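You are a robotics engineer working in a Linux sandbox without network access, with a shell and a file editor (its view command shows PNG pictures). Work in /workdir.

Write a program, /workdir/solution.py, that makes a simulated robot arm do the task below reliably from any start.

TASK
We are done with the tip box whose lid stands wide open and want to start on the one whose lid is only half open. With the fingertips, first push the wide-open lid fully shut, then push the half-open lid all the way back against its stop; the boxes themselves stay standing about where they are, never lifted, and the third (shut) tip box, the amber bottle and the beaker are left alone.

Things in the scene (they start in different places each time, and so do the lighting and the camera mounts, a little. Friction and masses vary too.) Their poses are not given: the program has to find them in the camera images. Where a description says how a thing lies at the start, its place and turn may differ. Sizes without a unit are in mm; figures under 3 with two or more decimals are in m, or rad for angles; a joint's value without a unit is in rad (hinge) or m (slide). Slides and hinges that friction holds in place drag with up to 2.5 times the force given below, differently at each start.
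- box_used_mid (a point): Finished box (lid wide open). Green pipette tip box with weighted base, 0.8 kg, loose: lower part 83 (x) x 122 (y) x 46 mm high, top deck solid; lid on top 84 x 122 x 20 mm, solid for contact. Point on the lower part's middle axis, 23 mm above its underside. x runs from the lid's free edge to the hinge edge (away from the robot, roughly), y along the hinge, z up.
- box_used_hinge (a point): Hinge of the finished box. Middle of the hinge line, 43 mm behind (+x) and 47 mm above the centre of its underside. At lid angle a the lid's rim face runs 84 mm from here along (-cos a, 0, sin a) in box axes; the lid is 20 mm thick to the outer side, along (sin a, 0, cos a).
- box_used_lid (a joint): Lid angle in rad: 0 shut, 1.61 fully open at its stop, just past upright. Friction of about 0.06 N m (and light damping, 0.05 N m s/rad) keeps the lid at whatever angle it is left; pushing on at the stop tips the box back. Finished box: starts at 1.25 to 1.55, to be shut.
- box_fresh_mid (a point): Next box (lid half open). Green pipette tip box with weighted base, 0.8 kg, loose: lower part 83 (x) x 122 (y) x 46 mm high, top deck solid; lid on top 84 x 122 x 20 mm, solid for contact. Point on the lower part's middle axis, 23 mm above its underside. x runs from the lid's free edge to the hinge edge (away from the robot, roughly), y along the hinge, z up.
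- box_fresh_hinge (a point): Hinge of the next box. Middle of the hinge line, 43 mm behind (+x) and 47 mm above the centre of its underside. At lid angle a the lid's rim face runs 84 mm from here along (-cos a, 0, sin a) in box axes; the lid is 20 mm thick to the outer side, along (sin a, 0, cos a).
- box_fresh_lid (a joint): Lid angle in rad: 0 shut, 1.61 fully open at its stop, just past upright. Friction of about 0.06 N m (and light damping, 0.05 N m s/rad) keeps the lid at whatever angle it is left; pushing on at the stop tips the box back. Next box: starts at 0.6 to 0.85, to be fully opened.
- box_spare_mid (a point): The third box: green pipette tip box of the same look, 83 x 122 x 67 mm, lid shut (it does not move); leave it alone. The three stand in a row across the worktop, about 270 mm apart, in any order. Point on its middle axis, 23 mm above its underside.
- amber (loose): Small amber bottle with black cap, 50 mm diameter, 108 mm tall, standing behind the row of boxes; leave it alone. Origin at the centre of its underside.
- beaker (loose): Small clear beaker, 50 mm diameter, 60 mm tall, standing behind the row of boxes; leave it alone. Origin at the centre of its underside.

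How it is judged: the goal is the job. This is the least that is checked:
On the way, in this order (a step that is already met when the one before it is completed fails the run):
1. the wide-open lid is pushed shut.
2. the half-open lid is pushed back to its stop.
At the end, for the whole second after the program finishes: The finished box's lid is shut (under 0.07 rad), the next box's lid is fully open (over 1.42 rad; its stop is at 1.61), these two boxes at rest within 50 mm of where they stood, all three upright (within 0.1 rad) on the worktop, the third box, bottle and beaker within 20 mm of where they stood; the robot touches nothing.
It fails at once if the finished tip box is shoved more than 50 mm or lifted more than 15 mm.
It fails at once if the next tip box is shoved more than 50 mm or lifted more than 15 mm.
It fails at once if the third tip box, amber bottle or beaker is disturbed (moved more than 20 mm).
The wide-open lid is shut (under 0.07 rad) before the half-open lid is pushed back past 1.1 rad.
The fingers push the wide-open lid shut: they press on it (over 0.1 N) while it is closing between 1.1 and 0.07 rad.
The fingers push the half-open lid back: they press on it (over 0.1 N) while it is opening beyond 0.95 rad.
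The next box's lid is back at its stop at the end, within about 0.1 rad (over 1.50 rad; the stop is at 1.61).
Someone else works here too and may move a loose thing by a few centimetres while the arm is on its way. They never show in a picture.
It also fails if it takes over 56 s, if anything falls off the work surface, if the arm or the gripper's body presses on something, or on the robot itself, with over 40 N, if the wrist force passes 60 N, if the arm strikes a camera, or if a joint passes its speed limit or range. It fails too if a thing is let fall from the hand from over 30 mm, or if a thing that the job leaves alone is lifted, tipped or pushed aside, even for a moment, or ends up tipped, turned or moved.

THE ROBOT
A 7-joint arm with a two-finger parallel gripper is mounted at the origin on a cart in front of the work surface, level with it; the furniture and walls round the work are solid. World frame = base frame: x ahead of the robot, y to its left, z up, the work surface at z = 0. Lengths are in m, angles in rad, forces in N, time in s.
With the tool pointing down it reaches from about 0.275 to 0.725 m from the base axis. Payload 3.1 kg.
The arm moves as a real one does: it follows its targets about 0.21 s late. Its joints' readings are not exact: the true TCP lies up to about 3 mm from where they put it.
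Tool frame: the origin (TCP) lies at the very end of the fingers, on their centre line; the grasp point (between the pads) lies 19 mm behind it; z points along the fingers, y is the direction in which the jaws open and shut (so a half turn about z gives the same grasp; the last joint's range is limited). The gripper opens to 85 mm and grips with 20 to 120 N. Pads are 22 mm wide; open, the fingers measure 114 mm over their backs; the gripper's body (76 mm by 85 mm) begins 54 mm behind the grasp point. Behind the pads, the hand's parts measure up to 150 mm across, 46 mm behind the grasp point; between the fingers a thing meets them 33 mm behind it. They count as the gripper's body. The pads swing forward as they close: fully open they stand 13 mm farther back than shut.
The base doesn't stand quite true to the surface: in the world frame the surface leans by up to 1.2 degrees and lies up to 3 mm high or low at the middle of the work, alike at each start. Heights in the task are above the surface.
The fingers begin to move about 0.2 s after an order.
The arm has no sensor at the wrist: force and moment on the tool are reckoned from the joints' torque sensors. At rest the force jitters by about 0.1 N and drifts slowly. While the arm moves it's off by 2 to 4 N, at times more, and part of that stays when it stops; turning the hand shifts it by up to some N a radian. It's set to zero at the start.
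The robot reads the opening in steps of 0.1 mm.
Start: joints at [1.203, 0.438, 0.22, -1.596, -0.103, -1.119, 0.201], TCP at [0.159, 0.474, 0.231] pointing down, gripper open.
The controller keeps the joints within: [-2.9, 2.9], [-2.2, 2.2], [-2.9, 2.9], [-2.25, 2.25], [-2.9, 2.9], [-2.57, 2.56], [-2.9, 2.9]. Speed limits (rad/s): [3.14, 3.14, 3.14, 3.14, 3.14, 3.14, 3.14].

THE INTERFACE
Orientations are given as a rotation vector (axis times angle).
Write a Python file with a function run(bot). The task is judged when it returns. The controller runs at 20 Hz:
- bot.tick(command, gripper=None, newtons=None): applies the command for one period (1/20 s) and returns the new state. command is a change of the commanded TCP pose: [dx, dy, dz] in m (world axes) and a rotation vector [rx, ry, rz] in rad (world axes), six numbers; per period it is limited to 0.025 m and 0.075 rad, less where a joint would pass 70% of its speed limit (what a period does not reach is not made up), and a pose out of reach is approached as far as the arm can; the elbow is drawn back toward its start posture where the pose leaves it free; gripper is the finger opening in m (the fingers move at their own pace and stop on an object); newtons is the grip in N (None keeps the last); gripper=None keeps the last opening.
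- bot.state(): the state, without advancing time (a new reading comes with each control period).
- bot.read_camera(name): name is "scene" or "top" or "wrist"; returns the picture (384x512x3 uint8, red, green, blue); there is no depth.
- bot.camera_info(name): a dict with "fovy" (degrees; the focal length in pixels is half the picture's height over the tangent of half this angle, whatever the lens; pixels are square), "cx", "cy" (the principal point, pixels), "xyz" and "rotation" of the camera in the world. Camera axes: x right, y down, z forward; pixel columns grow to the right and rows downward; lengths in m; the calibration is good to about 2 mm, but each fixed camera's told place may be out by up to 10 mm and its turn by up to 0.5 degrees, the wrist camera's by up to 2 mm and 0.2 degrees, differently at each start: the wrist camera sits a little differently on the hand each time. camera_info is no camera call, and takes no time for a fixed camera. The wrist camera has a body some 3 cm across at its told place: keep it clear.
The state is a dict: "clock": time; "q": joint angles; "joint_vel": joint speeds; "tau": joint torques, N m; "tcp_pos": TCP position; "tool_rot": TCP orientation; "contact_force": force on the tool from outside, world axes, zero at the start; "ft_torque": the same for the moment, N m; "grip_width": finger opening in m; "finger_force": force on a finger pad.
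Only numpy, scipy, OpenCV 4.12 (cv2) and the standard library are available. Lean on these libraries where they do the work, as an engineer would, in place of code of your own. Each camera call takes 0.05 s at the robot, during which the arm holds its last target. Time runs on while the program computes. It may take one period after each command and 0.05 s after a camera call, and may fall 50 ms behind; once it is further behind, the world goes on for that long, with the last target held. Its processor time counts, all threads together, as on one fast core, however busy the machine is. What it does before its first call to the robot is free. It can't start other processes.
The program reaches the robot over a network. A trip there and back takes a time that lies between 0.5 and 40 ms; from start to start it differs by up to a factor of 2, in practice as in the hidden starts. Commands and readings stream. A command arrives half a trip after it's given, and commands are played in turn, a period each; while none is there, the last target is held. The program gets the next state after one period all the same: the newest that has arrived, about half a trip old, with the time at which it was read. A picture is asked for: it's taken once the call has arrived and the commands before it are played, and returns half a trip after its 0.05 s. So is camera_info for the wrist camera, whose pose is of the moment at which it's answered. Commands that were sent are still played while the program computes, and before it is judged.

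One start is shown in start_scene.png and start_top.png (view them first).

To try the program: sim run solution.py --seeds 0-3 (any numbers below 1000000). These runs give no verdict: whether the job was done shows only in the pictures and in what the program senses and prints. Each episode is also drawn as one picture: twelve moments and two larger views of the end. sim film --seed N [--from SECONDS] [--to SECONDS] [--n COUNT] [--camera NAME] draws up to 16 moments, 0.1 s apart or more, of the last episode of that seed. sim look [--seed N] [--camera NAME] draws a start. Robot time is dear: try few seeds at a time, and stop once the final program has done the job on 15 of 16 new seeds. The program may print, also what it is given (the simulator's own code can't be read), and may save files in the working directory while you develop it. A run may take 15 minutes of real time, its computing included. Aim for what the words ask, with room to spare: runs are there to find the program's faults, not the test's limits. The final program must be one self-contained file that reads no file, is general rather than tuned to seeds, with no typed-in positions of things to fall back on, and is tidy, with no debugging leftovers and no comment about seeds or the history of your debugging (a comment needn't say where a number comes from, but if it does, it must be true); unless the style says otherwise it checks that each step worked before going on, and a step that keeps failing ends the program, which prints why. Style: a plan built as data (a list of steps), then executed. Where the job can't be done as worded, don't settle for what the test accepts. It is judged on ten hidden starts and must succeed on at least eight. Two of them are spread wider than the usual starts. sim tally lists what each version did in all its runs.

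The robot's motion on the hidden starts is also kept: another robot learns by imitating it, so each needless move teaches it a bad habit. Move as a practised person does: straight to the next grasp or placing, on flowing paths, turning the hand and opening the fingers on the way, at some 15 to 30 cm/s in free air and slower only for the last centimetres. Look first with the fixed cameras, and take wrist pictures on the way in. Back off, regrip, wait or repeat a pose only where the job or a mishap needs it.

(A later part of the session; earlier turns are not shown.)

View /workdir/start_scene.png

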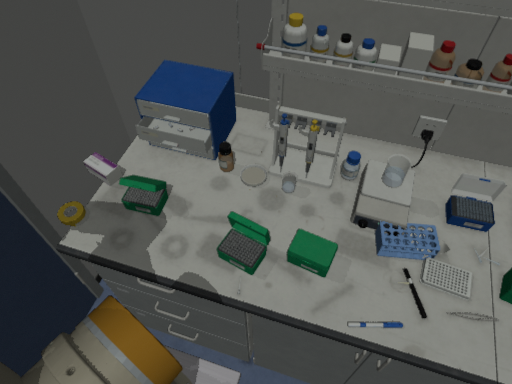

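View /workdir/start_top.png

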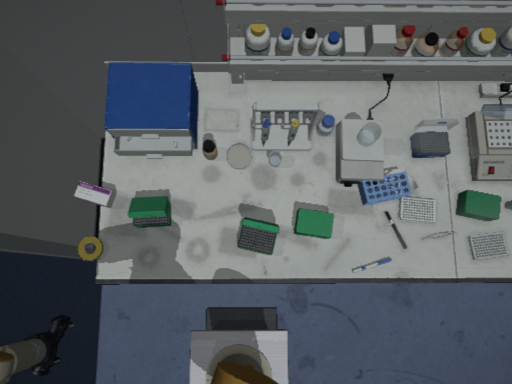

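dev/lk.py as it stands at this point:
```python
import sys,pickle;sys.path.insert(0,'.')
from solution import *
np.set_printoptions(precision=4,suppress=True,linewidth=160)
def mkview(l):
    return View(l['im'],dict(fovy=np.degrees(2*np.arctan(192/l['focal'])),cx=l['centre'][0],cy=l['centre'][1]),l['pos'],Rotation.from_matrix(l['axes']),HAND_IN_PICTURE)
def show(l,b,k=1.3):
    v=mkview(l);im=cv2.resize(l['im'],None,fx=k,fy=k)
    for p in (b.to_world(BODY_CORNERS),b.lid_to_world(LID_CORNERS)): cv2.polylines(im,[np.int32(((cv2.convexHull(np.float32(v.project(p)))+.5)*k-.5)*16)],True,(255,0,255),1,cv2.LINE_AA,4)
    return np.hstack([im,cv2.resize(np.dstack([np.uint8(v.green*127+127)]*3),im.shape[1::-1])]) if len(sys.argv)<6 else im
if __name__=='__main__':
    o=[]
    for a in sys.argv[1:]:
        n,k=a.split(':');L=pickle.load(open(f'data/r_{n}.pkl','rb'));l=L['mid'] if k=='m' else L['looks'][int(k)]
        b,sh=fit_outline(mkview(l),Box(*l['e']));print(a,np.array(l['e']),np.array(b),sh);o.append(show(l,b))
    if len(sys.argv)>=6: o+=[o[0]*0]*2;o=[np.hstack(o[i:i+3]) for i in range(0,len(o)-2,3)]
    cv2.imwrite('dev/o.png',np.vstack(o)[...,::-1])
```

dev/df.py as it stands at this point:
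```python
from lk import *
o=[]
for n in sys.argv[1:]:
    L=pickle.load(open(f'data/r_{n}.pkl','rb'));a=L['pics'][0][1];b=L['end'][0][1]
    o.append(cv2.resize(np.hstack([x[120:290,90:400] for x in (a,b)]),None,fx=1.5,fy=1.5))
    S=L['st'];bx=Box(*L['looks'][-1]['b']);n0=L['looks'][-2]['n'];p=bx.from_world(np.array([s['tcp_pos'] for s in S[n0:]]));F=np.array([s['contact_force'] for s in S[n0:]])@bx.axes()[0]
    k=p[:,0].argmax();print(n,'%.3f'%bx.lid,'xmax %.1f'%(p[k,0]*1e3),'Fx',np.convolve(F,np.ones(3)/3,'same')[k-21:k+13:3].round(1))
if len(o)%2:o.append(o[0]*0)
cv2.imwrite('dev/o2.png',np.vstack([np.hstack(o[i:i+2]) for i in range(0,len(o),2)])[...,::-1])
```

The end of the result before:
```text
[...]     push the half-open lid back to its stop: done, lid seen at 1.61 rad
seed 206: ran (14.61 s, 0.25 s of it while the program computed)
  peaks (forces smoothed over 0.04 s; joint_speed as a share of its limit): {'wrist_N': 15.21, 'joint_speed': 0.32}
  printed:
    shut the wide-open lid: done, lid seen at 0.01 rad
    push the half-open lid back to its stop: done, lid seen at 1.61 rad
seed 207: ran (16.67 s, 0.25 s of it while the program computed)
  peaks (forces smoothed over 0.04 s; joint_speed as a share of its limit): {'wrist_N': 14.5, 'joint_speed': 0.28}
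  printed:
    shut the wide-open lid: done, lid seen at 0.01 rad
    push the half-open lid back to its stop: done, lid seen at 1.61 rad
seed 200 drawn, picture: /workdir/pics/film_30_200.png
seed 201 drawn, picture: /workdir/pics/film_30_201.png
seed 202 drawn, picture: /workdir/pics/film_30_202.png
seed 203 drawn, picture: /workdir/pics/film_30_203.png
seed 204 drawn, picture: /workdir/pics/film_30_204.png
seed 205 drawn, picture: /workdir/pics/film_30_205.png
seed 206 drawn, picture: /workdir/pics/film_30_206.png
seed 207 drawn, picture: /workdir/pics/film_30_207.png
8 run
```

```bash
cd /workdir; sim run solution.py --seeds 208-215; sim tally; python3 - <<'E'
import cv2,glob,numpy as np
for nm,rg in (('o',range(200,208)),('o2',range(208,216))):
    o=[]
    for s in rg:
        im=cv2.imread(sorted(glob.glob(f'pics/film_*_{s}.png'))[-1])
        a=cv2.resize(im[60:200,30:260],(414,252));b=cv2.resize(im[510:650,930:1160],(414,252));w=cv2.resize(im[675:,:600],(336,252))[:,60:290]
        o.append(np.hstack([a,b,w]))
    cv2.imwrite(f'dev/{nm}.png',np.vstack([np.hstack(o[i:i+2]) for i in range(0,8,2)]))
E
```

View /workdir/dev/o.png

View /workdir/dev/o2.png

```text
seed 208: ran (14.72 s, 0.35 s of it while the program computed)
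  peaks (forces smoothed over 0.04 s; joint_speed as a share of its limit): {'wrist_N': 13.69, 'joint_speed': 0.27}
  printed:
    shut the wide-open lid: done, lid seen at 0.00 rad
    push the half-open lid back to its stop: done, lid seen at 1.61 rad
seed 209: ran (16.2 s, 0.26 s of it while the program computed)
  peaks (forces smoothed over 0.04 s; joint_speed as a share of its limit): {'wrist_N': 13.47, 'joint_speed': 0.26}
  printed:
    shut the wide-open lid: done, lid seen at 0.00 rad
    push the half-open lid back to its stop: done, lid seen at 1.60 rad
seed 210: ran (15.33 s, 0.24 s of it while the program computed)
  peaks (forces smoothed over 0.04 s; joint_speed as a share of its limit): {'wrist_N': 15.61, 'joint_speed': 0.37}
  printed:
    shut the wide-open lid: done, lid seen at 0.00 rad
    push the half-open lid back to its stop: done, lid seen at 1.61 rad
seed 211: ran (15.25 s, 0.25 s of it while the program computed)
  peaks (forces smoothed over 0.04 s; joint_speed as a share of its limit): {'wrist_N': 13.95, 'joint_speed': 0.28}
  printed:
    shut the wide-open lid: done, lid seen at 0.01 rad
    push the half-open lid back to its stop: done, lid seen at 1.61 rad
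seed 212: ran (14.88 s, 0.44 s of it while the program computed)
  peaks (forces smoothed over 0.04 s; joint_speed as a share of its limit): {'wrist_N': 15.49, 'joint_speed': 0.27}
  printed:
    shut the wide-open lid: done, lid seen at 0.00 rad
    push the half-open lid back to its stop: done, lid seen at 1.60 rad
seed 213: ran (14.09 s, 0.23 s of it while the program computed)
  peaks (forces smoothed over 0.04 s; joint_speed as a share of its limit): {'wrist_N': 16.66, 'joint_speed': 0.25}
  printed:
    shut the wide-open lid: done, lid seen at 0.00 rad
    push the half-open lid back to its stop: done, lid seen at 1.61 rad
seed 214: ran (16.71 s, 0.26 s of it while the program computed)
  peaks (forces smoothed over 0.04 s; joint_speed as a share of its limit): {'wrist_N': 13.48, 'joint_speed': 0.61}
  printed:
    shut the wide-open lid: done, lid seen at 0.00 rad
    push the half-open lid back to its stop: done, lid seen at 1.61 rad
seed 215: ran (15.7 s, 0.23 s of it while the program computed)
  peaks (forces smoothed over 0.04 s; joint_speed as a share of its limit): {'wrist_N': 15.69, 'joint_speed': 0.3}
  printed:
    shut the wide-open lid: done, lid seen at 0.01 rad
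    push the half-open lid back to its stop: done, lid seen at 1.62 rad
seed 208 drawn, picture: /workdir/pics/film_38_208.png
seed 209 drawn, picture: /workdir/pics/film_38_209.png
seed 210 drawn, picture: /workdir/pics/film_38_210.png
seed 211 drawn, picture: /workdir/pics/film_38_211.png
seed 212 drawn, picture: /workdir/pics/film_38_212.png
seed 213 drawn, picture: /workdir/pics/film_38_213.png
seed 214 drawn, picture: /workdir/pics/film_38_214.png
seed 215 drawn, picture: /workdir/pics/film_38_215.png
8 run
version 1, dev/grab.py: 2 runs, on seeds 0-1; peak wrist force 0 N, highest fall 0 mm, largest shift of a thing to be left alone 0 mm
version 2, dev/obs.py: 1 runs, on seeds 0; peak wrist force 1 N, highest fall 0 mm, largest shift of a thing to be left alone 0 mm
version 3, dev/logged.py: 1 runs, on seeds 0; peak wrist force 31 N, highest fall 0 mm, largest shift of a thing to be left alone 0 mm
version 4, dev/logged.py: 3 runs, on seeds 0-2; peak wrist force 18 N, highest fall 0 mm, largest shift of a thing to be left alone 1 mm
version 5, dev/logged.py: 4 runs, on seeds 2-5; peak wrist force 18 N, highest fall 0 mm, largest shift of a thing to be left alone 0 mm
version 6, dev/logged.py: 6 runs, on seeds 6-11; peak wrist force 18 N, highest fall 0 mm, largest shift of a thing to be left alone 0 mm
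version 7, dev/moved.py: 2 runs, on seeds 12-13; peak wrist force 17 N, highest fall 0 mm, largest shift of a thing to be left alone 0 mm
version 8, dev/logged.py: 3 runs, on seeds 112,117,124; peak wrist force 21 N, highest fall 0 mm, largest shift of a thing to be left alone 2 mm
version 9, solution.py as it stands: 16 runs, on seeds 200-215; peak wrist force 21 N, highest fall 0 mm, largest shift of a thing to be left alone 2 mm
```

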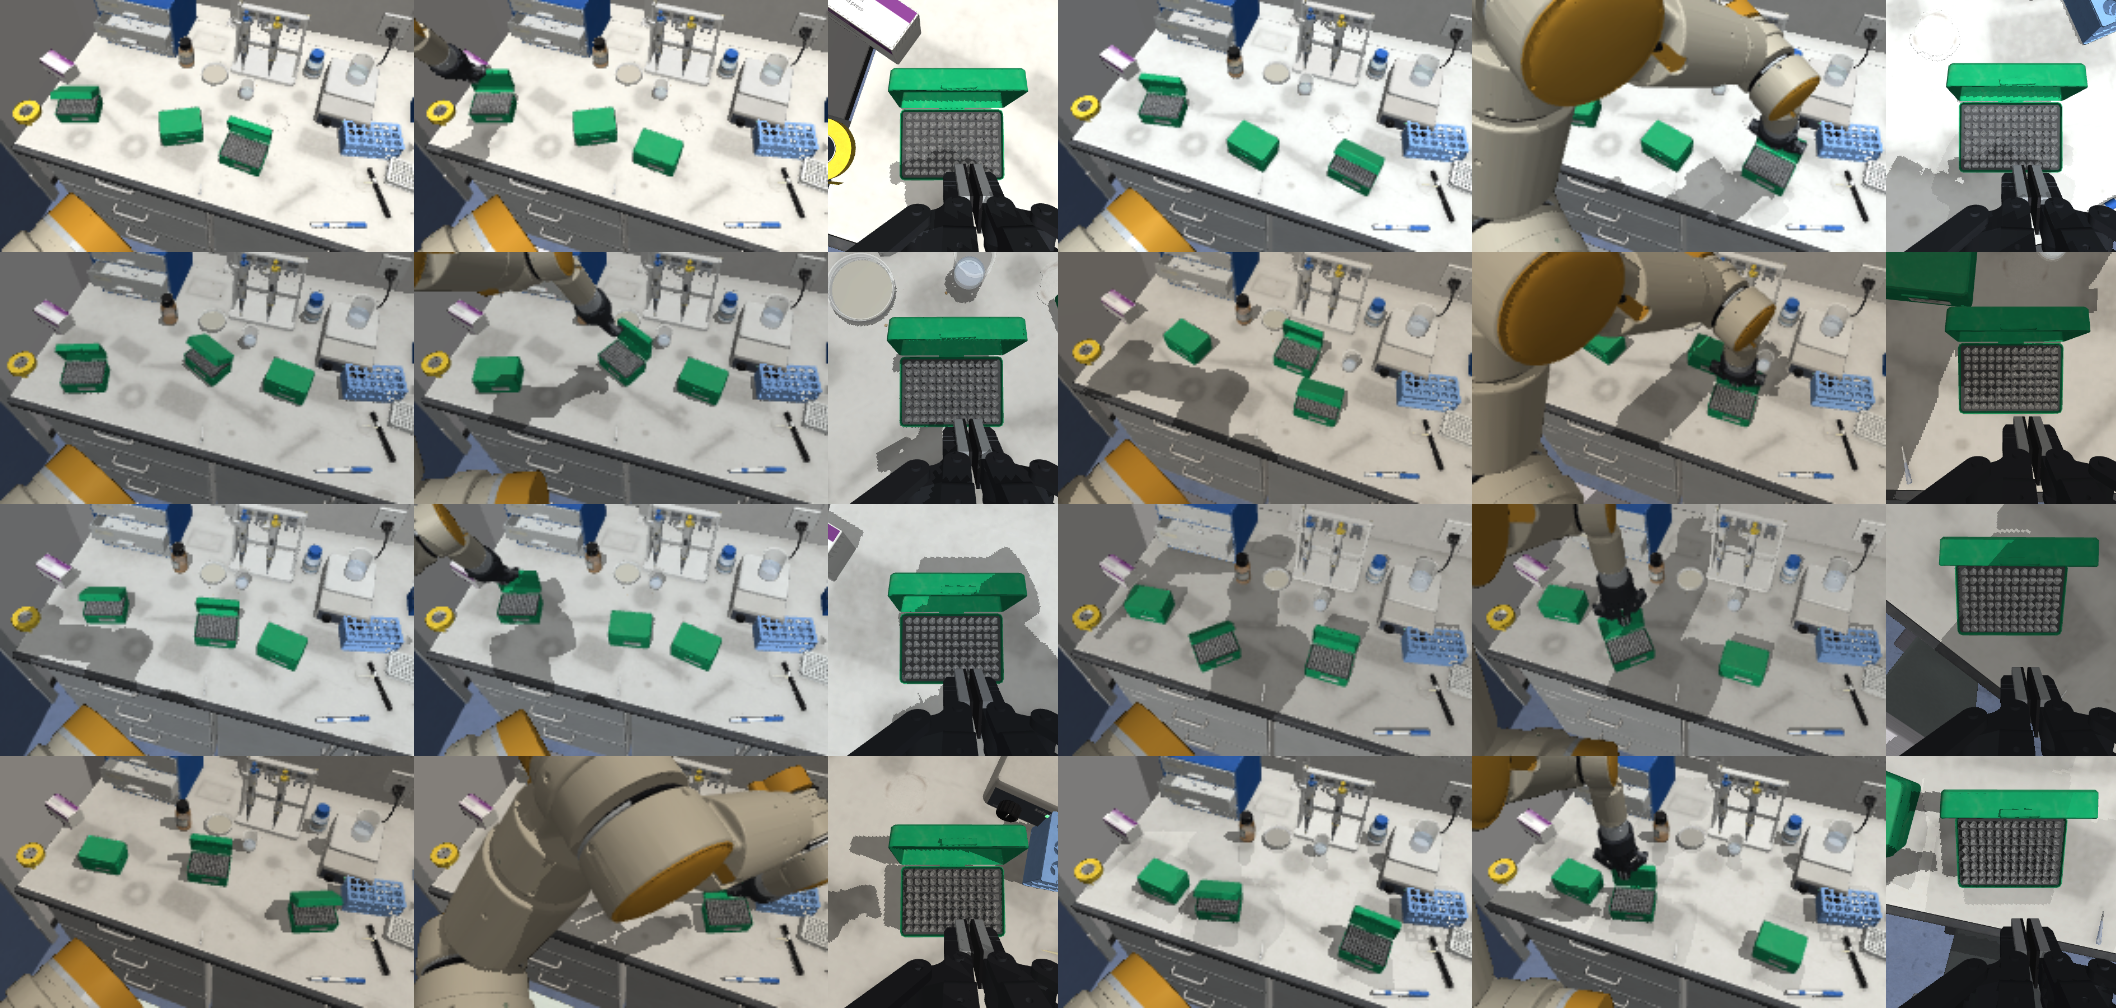

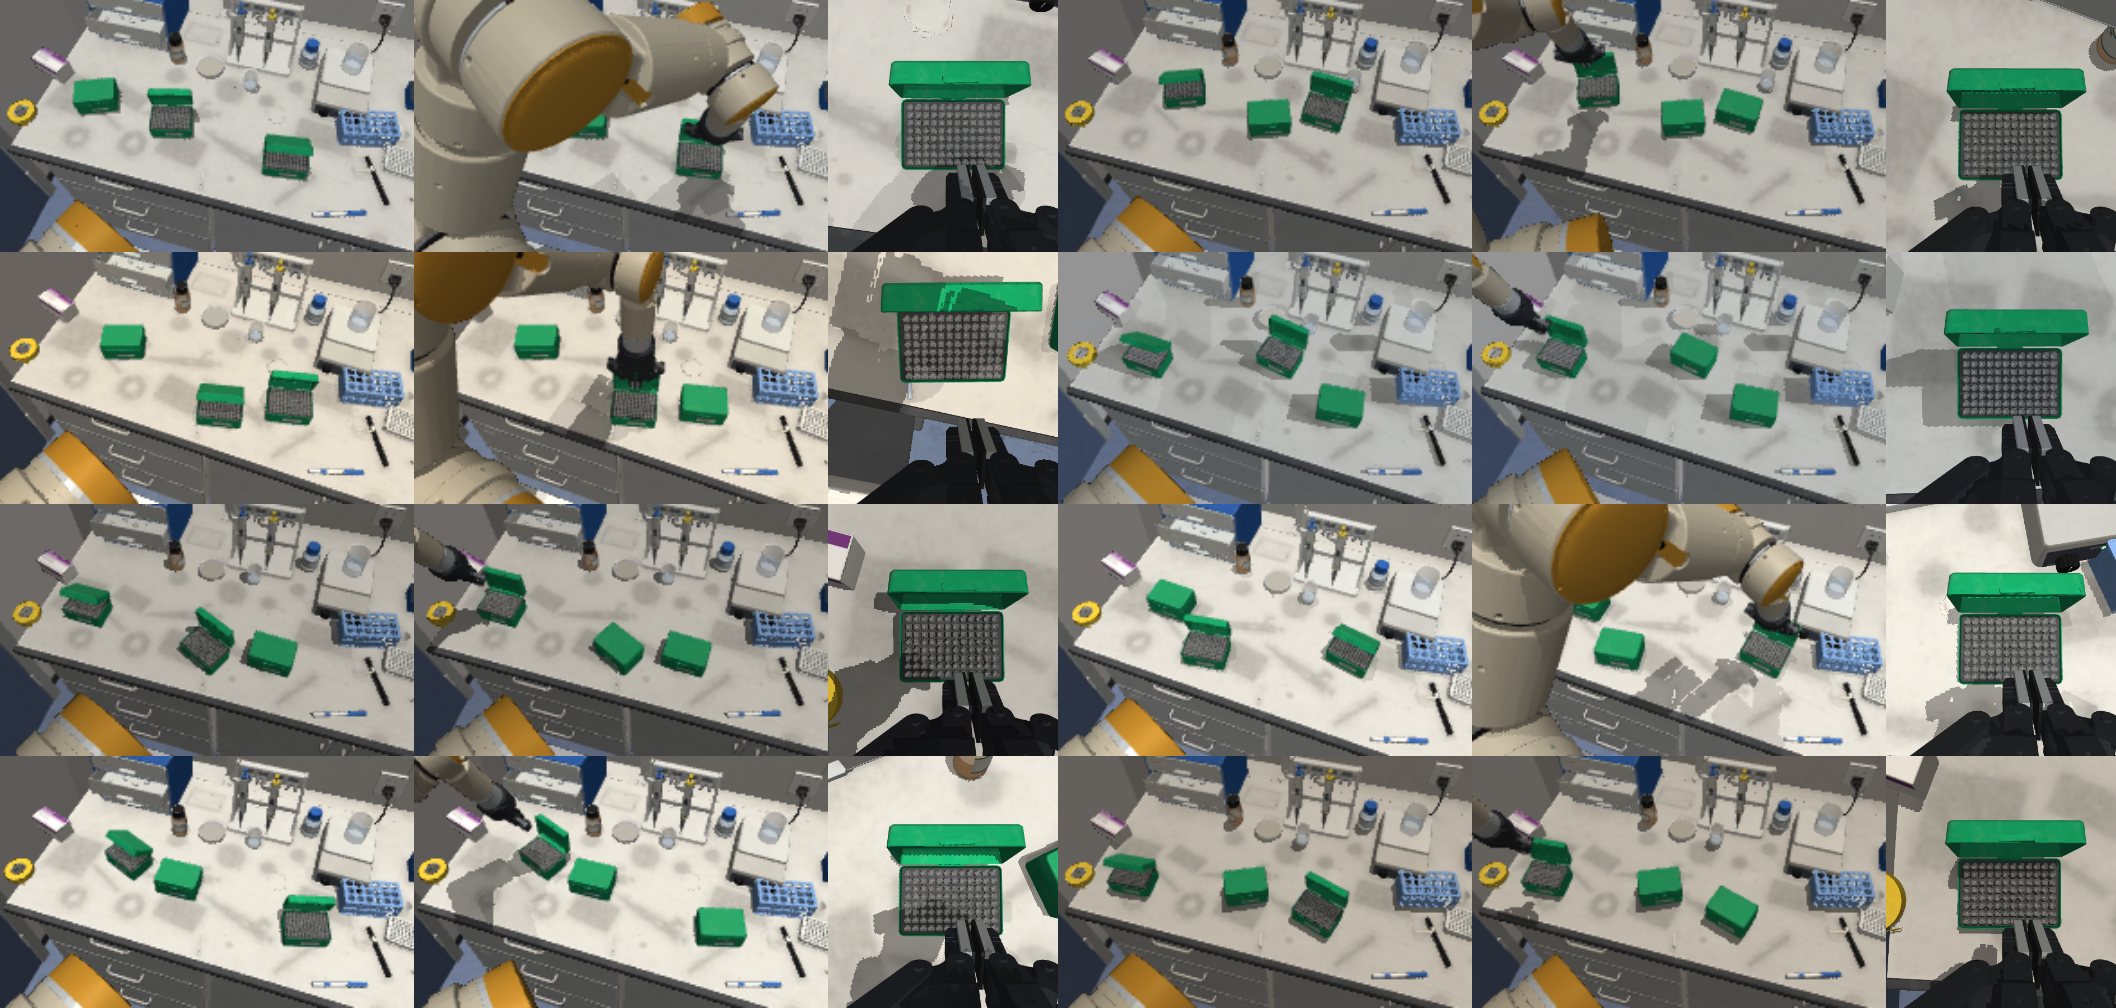

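```bash
cd /workdir; cat > dev/sh.py <<'E'
from lk import *
for n in ('640_123','451_106','435_-39','512_104'):
    L=pickle.load(open(f'data/r_{n}.pkl','rb'));_,a,i=L['pics'][0];b=L['end'][0][1];v=View(a,i,i['xyz'],Rotation.from_rotvec(i['rotation']))
    P=np.array([s['tcp_pos'] for s in L['st']]);g=a.astype(int)
    def best(score,box):
        uv=v.project(np.array(box));(u0,v0),(u1,v1)=uv.min(0).astype(int),uv.max(0).astype(int);s=cv2.blur(score.astype(np.float32),(7,7))[v0:v1,u0:u1];k=np.unravel_index(s.argmax(),s.shape);return np.array([u0+k[1],v0+k[0]])
    T={'bottle':(best(-g.sum(2),[[.64,.13,.1],[.78,.04,.1]]),.1),'beaker':(best(g[...,2]-g[...,0],[[.62,-.05,.02],[.73,-.2,.02]]),.02),'spare':(v.project(np.r_[L['survey']['spare'][:2],.06]).astype(int),.06)}
    for k,(c,z) in T.items():
        h=24 if k=='spare' else 10;A,B=[cv2.cvtColor(x,cv2.COLOR_RGB2GRAY)[c[1]-h:c[1]+h,c[0]-h:c[0]+h].astype(np.float32) for x in (a,b)]
        try: cc,W=cv2.findTransformECC(A,B,np.eye(2,3,dtype=np.float32),cv2.MOTION_TRANSLATION)
        except cv2.error: cc,W=0,np.zeros((2,3))
        w=v.unproject(c.astype(float),z);d=np.linalg.norm(P[:,:2]-w[:2],axis=1)
        print(n,k,w[:2].round(2),'shift mm',(W[:,2]*3.2).round(1),'cc %.2f'%cc,'nearest TCP %.0f mm at z %.0f'%(d.min()*1e3,P[d.argmin(),2]*1e3))
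E
python3 dev/sh.py; sed -n 1,75p solution.py
```

```text
640_123 bottle [0.76 0.1 ] shift mm [ 0. -0.] cc 1.00 nearest TCP 45 mm at z 134
640_123 beaker [ 0.64 -0.2 ] shift mm [-2.5 -6. ] cc 0.95 nearest TCP 25 mm at z 110
640_123 spare [0.47 0.29] shift mm [-0.  0.] cc 1.00 nearest TCP 37 mm at z 216
451_106 bottle [0.72 0.12] shift mm [ 0. -0.] cc 1.00 nearest TCP 124 mm at z 115
451_106 beaker [ 0.68 -0.12] shift mm [-0.  0.] cc 1.00 nearest TCP 272 mm at z 145
451_106 spare [ 0.48 -0.25] shift mm [0. 0.] cc 1.00 nearest TCP 351 mm at z 78
435_-39 bottle [0.76 0.11] shift mm [ 0. -0.] cc 1.00 nearest TCP 283 mm at z 110
435_-39 beaker [ 0.65 -0.13] shift mm [0. 0.] cc 0.00 nearest TCP 16 mm at z 110
435_-39 spare [0.55 0.32] shift mm [-0. -0.] cc 1.00 nearest TCP 288 mm at z 218
512_104 bottle [0.72 0.12] shift mm [ 0. -0.] cc 1.00 nearest TCP 119 mm at z 138
512_104 beaker [ 0.7  -0.08] shift mm [0.1 0. ] cc 1.00 nearest TCP 203 mm at z 140
512_104 spare [0.5  0.33] shift mm [0. 0.] cc 1.00 nearest TCP 174 mm at z 221
"""Shut the wide-open tip box, then push the half-open one's lid back to its stop.

The fixed cameras tell the three boxes apart. On the way in, wrist pictures refine
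the pose and lid angle of the box to be worked on; the closed fingertips then carry
the lid round its hinge, and a wrist picture on the way out checks the result.

Units are m, rad, N and s. Box axes: origin at the centre of the underside, x from
the lid's free edge to the hinge, z up.
"""
from itertools import product
from typing import Callable, NamedTuple

import cv2
import numpy as np
from numpy.lib.stride_tricks import sliding_window_view
from scipy.interpolate import BSpline
from scipy.optimize import least_squares, linear_sum_assignment
from scipy.spatial.transform import Rotation, Slerp

# Tip box
HINGE = np.array([0.043, 0.0, 0.047])
LID_LENGTH = 0.084
LID_THICKNESS = 0.020
LID_STOP = 1.61
TYPICAL_LID = {"used": 1.4, "fresh": 0.72, "spare": 0.0}

# Robot
PERIOD = 0.05
LAG = 0.24                  # from a command to its reading, network included
PICTURE_AGE = 0.06          # of a picture, at the reading that comes with it
PAD_WIDTH = 0.022
FINGER_GAP = 0.003
GRIP_FORCE = 20
SHOULDER = np.array([0.0, 0.0, 0.366])
WRIST_TO_TCP = 0.36
MIN_WRIST_REACH = 0.38      # nearer to the shoulder, the elbow nears its limit
HAND_IN_PICTURE = np.int32([(262, 240), (368, 240), (388, 303), (512, 303), (512, 384),
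                            (100, 384), (200, 303), (260, 303)])

# Motion
TRAVEL_SPEED = 0.28
NEAR_SPEED = 0.15
PUSH_SPEED = 0.065
CREEP_SPEED = 0.006
ACCELERATION = 0.6
TURN_RATE = 1.1
TOUCH_FORCE = 4.5
BUMP_FORCE = 14.0
ATTEMPTS = 3
UP = np.array([0.0, 0.0, 1.0])


class Failed(Exception):
    """Something did not go as planned; the message says what."""


def unit(v):
    return v / (np.linalg.norm(v, axis=-1, keepdims=True) + 1e-12)


# ---------------------------------------------------------------- box model

def ring(x0, x1, half_width, z, chamfer=0.003):
    """Corners of a chamfered rectangle at height z."""
    half = ((x0, half_width - chamfer), (x0 + chamfer, half_width),
            (x1 - chamfer, half_width), (x1, half_width - chamfer))
    return [(x, side * y, z) for side in (-1, 1) for x, y in half]


# Shapes as the cameras see them. Lid corners are (from hinge, along hinge, outward).
BODY_CORNERS = np.array(ring(-0.0395, 0.0395, 0.0597, 0.0) + ring(-0.0405, 0.0405, 0.0607, 0.046))
DECK_CORNERS = np.array(ring(-0.038, 0.038, 0.058, 0.048))
LID_CORNERS = np.array(ring(0.0015, 0.0845, 0.0598, 0.0) + ring(0.0026, 0.0830, 0.0588, 0.0187)
                       + ring(0.0042, 0.0820, 0.0572, 0.0202))
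```

```bash
cd /workdir; python3 dev/lk.py 640_123:2 640_123:3 640_123:5 435_-39:3 435_-39:m 435_-39:5 >/dev/null
```

View /workdir/dev/o.png

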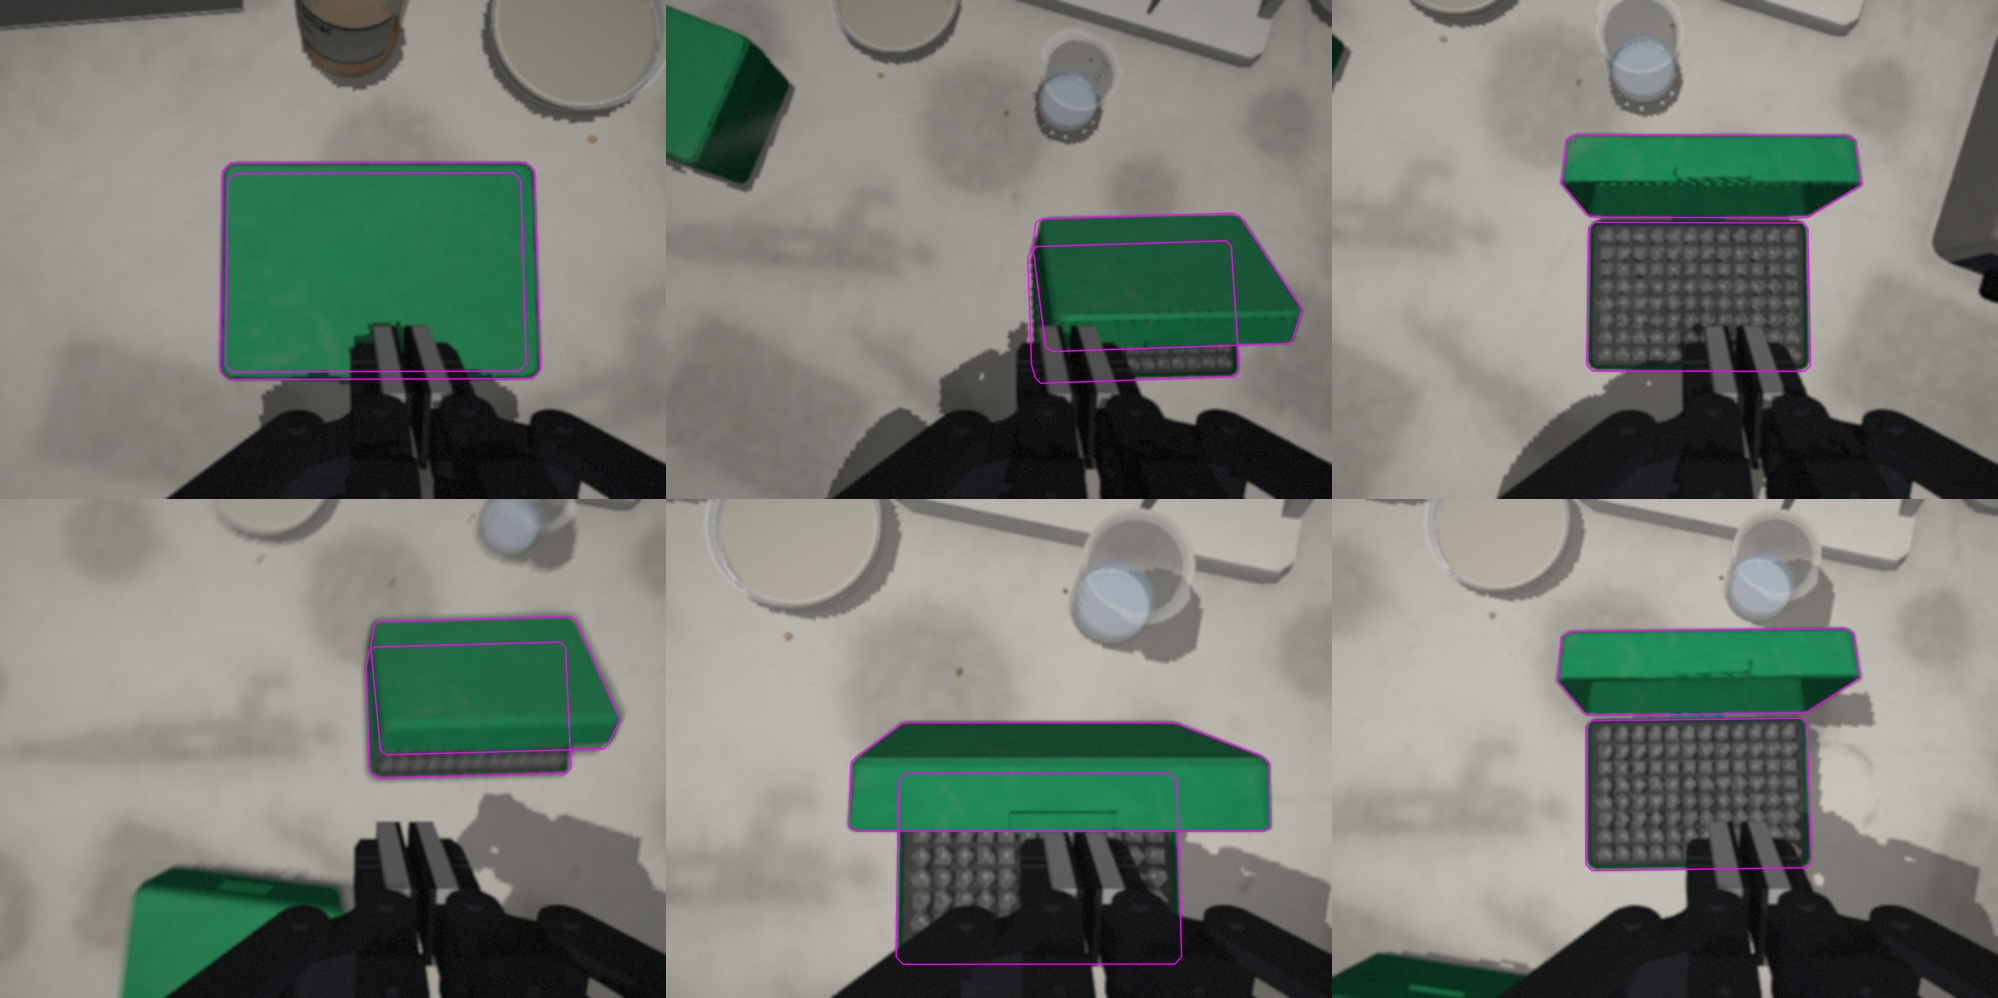

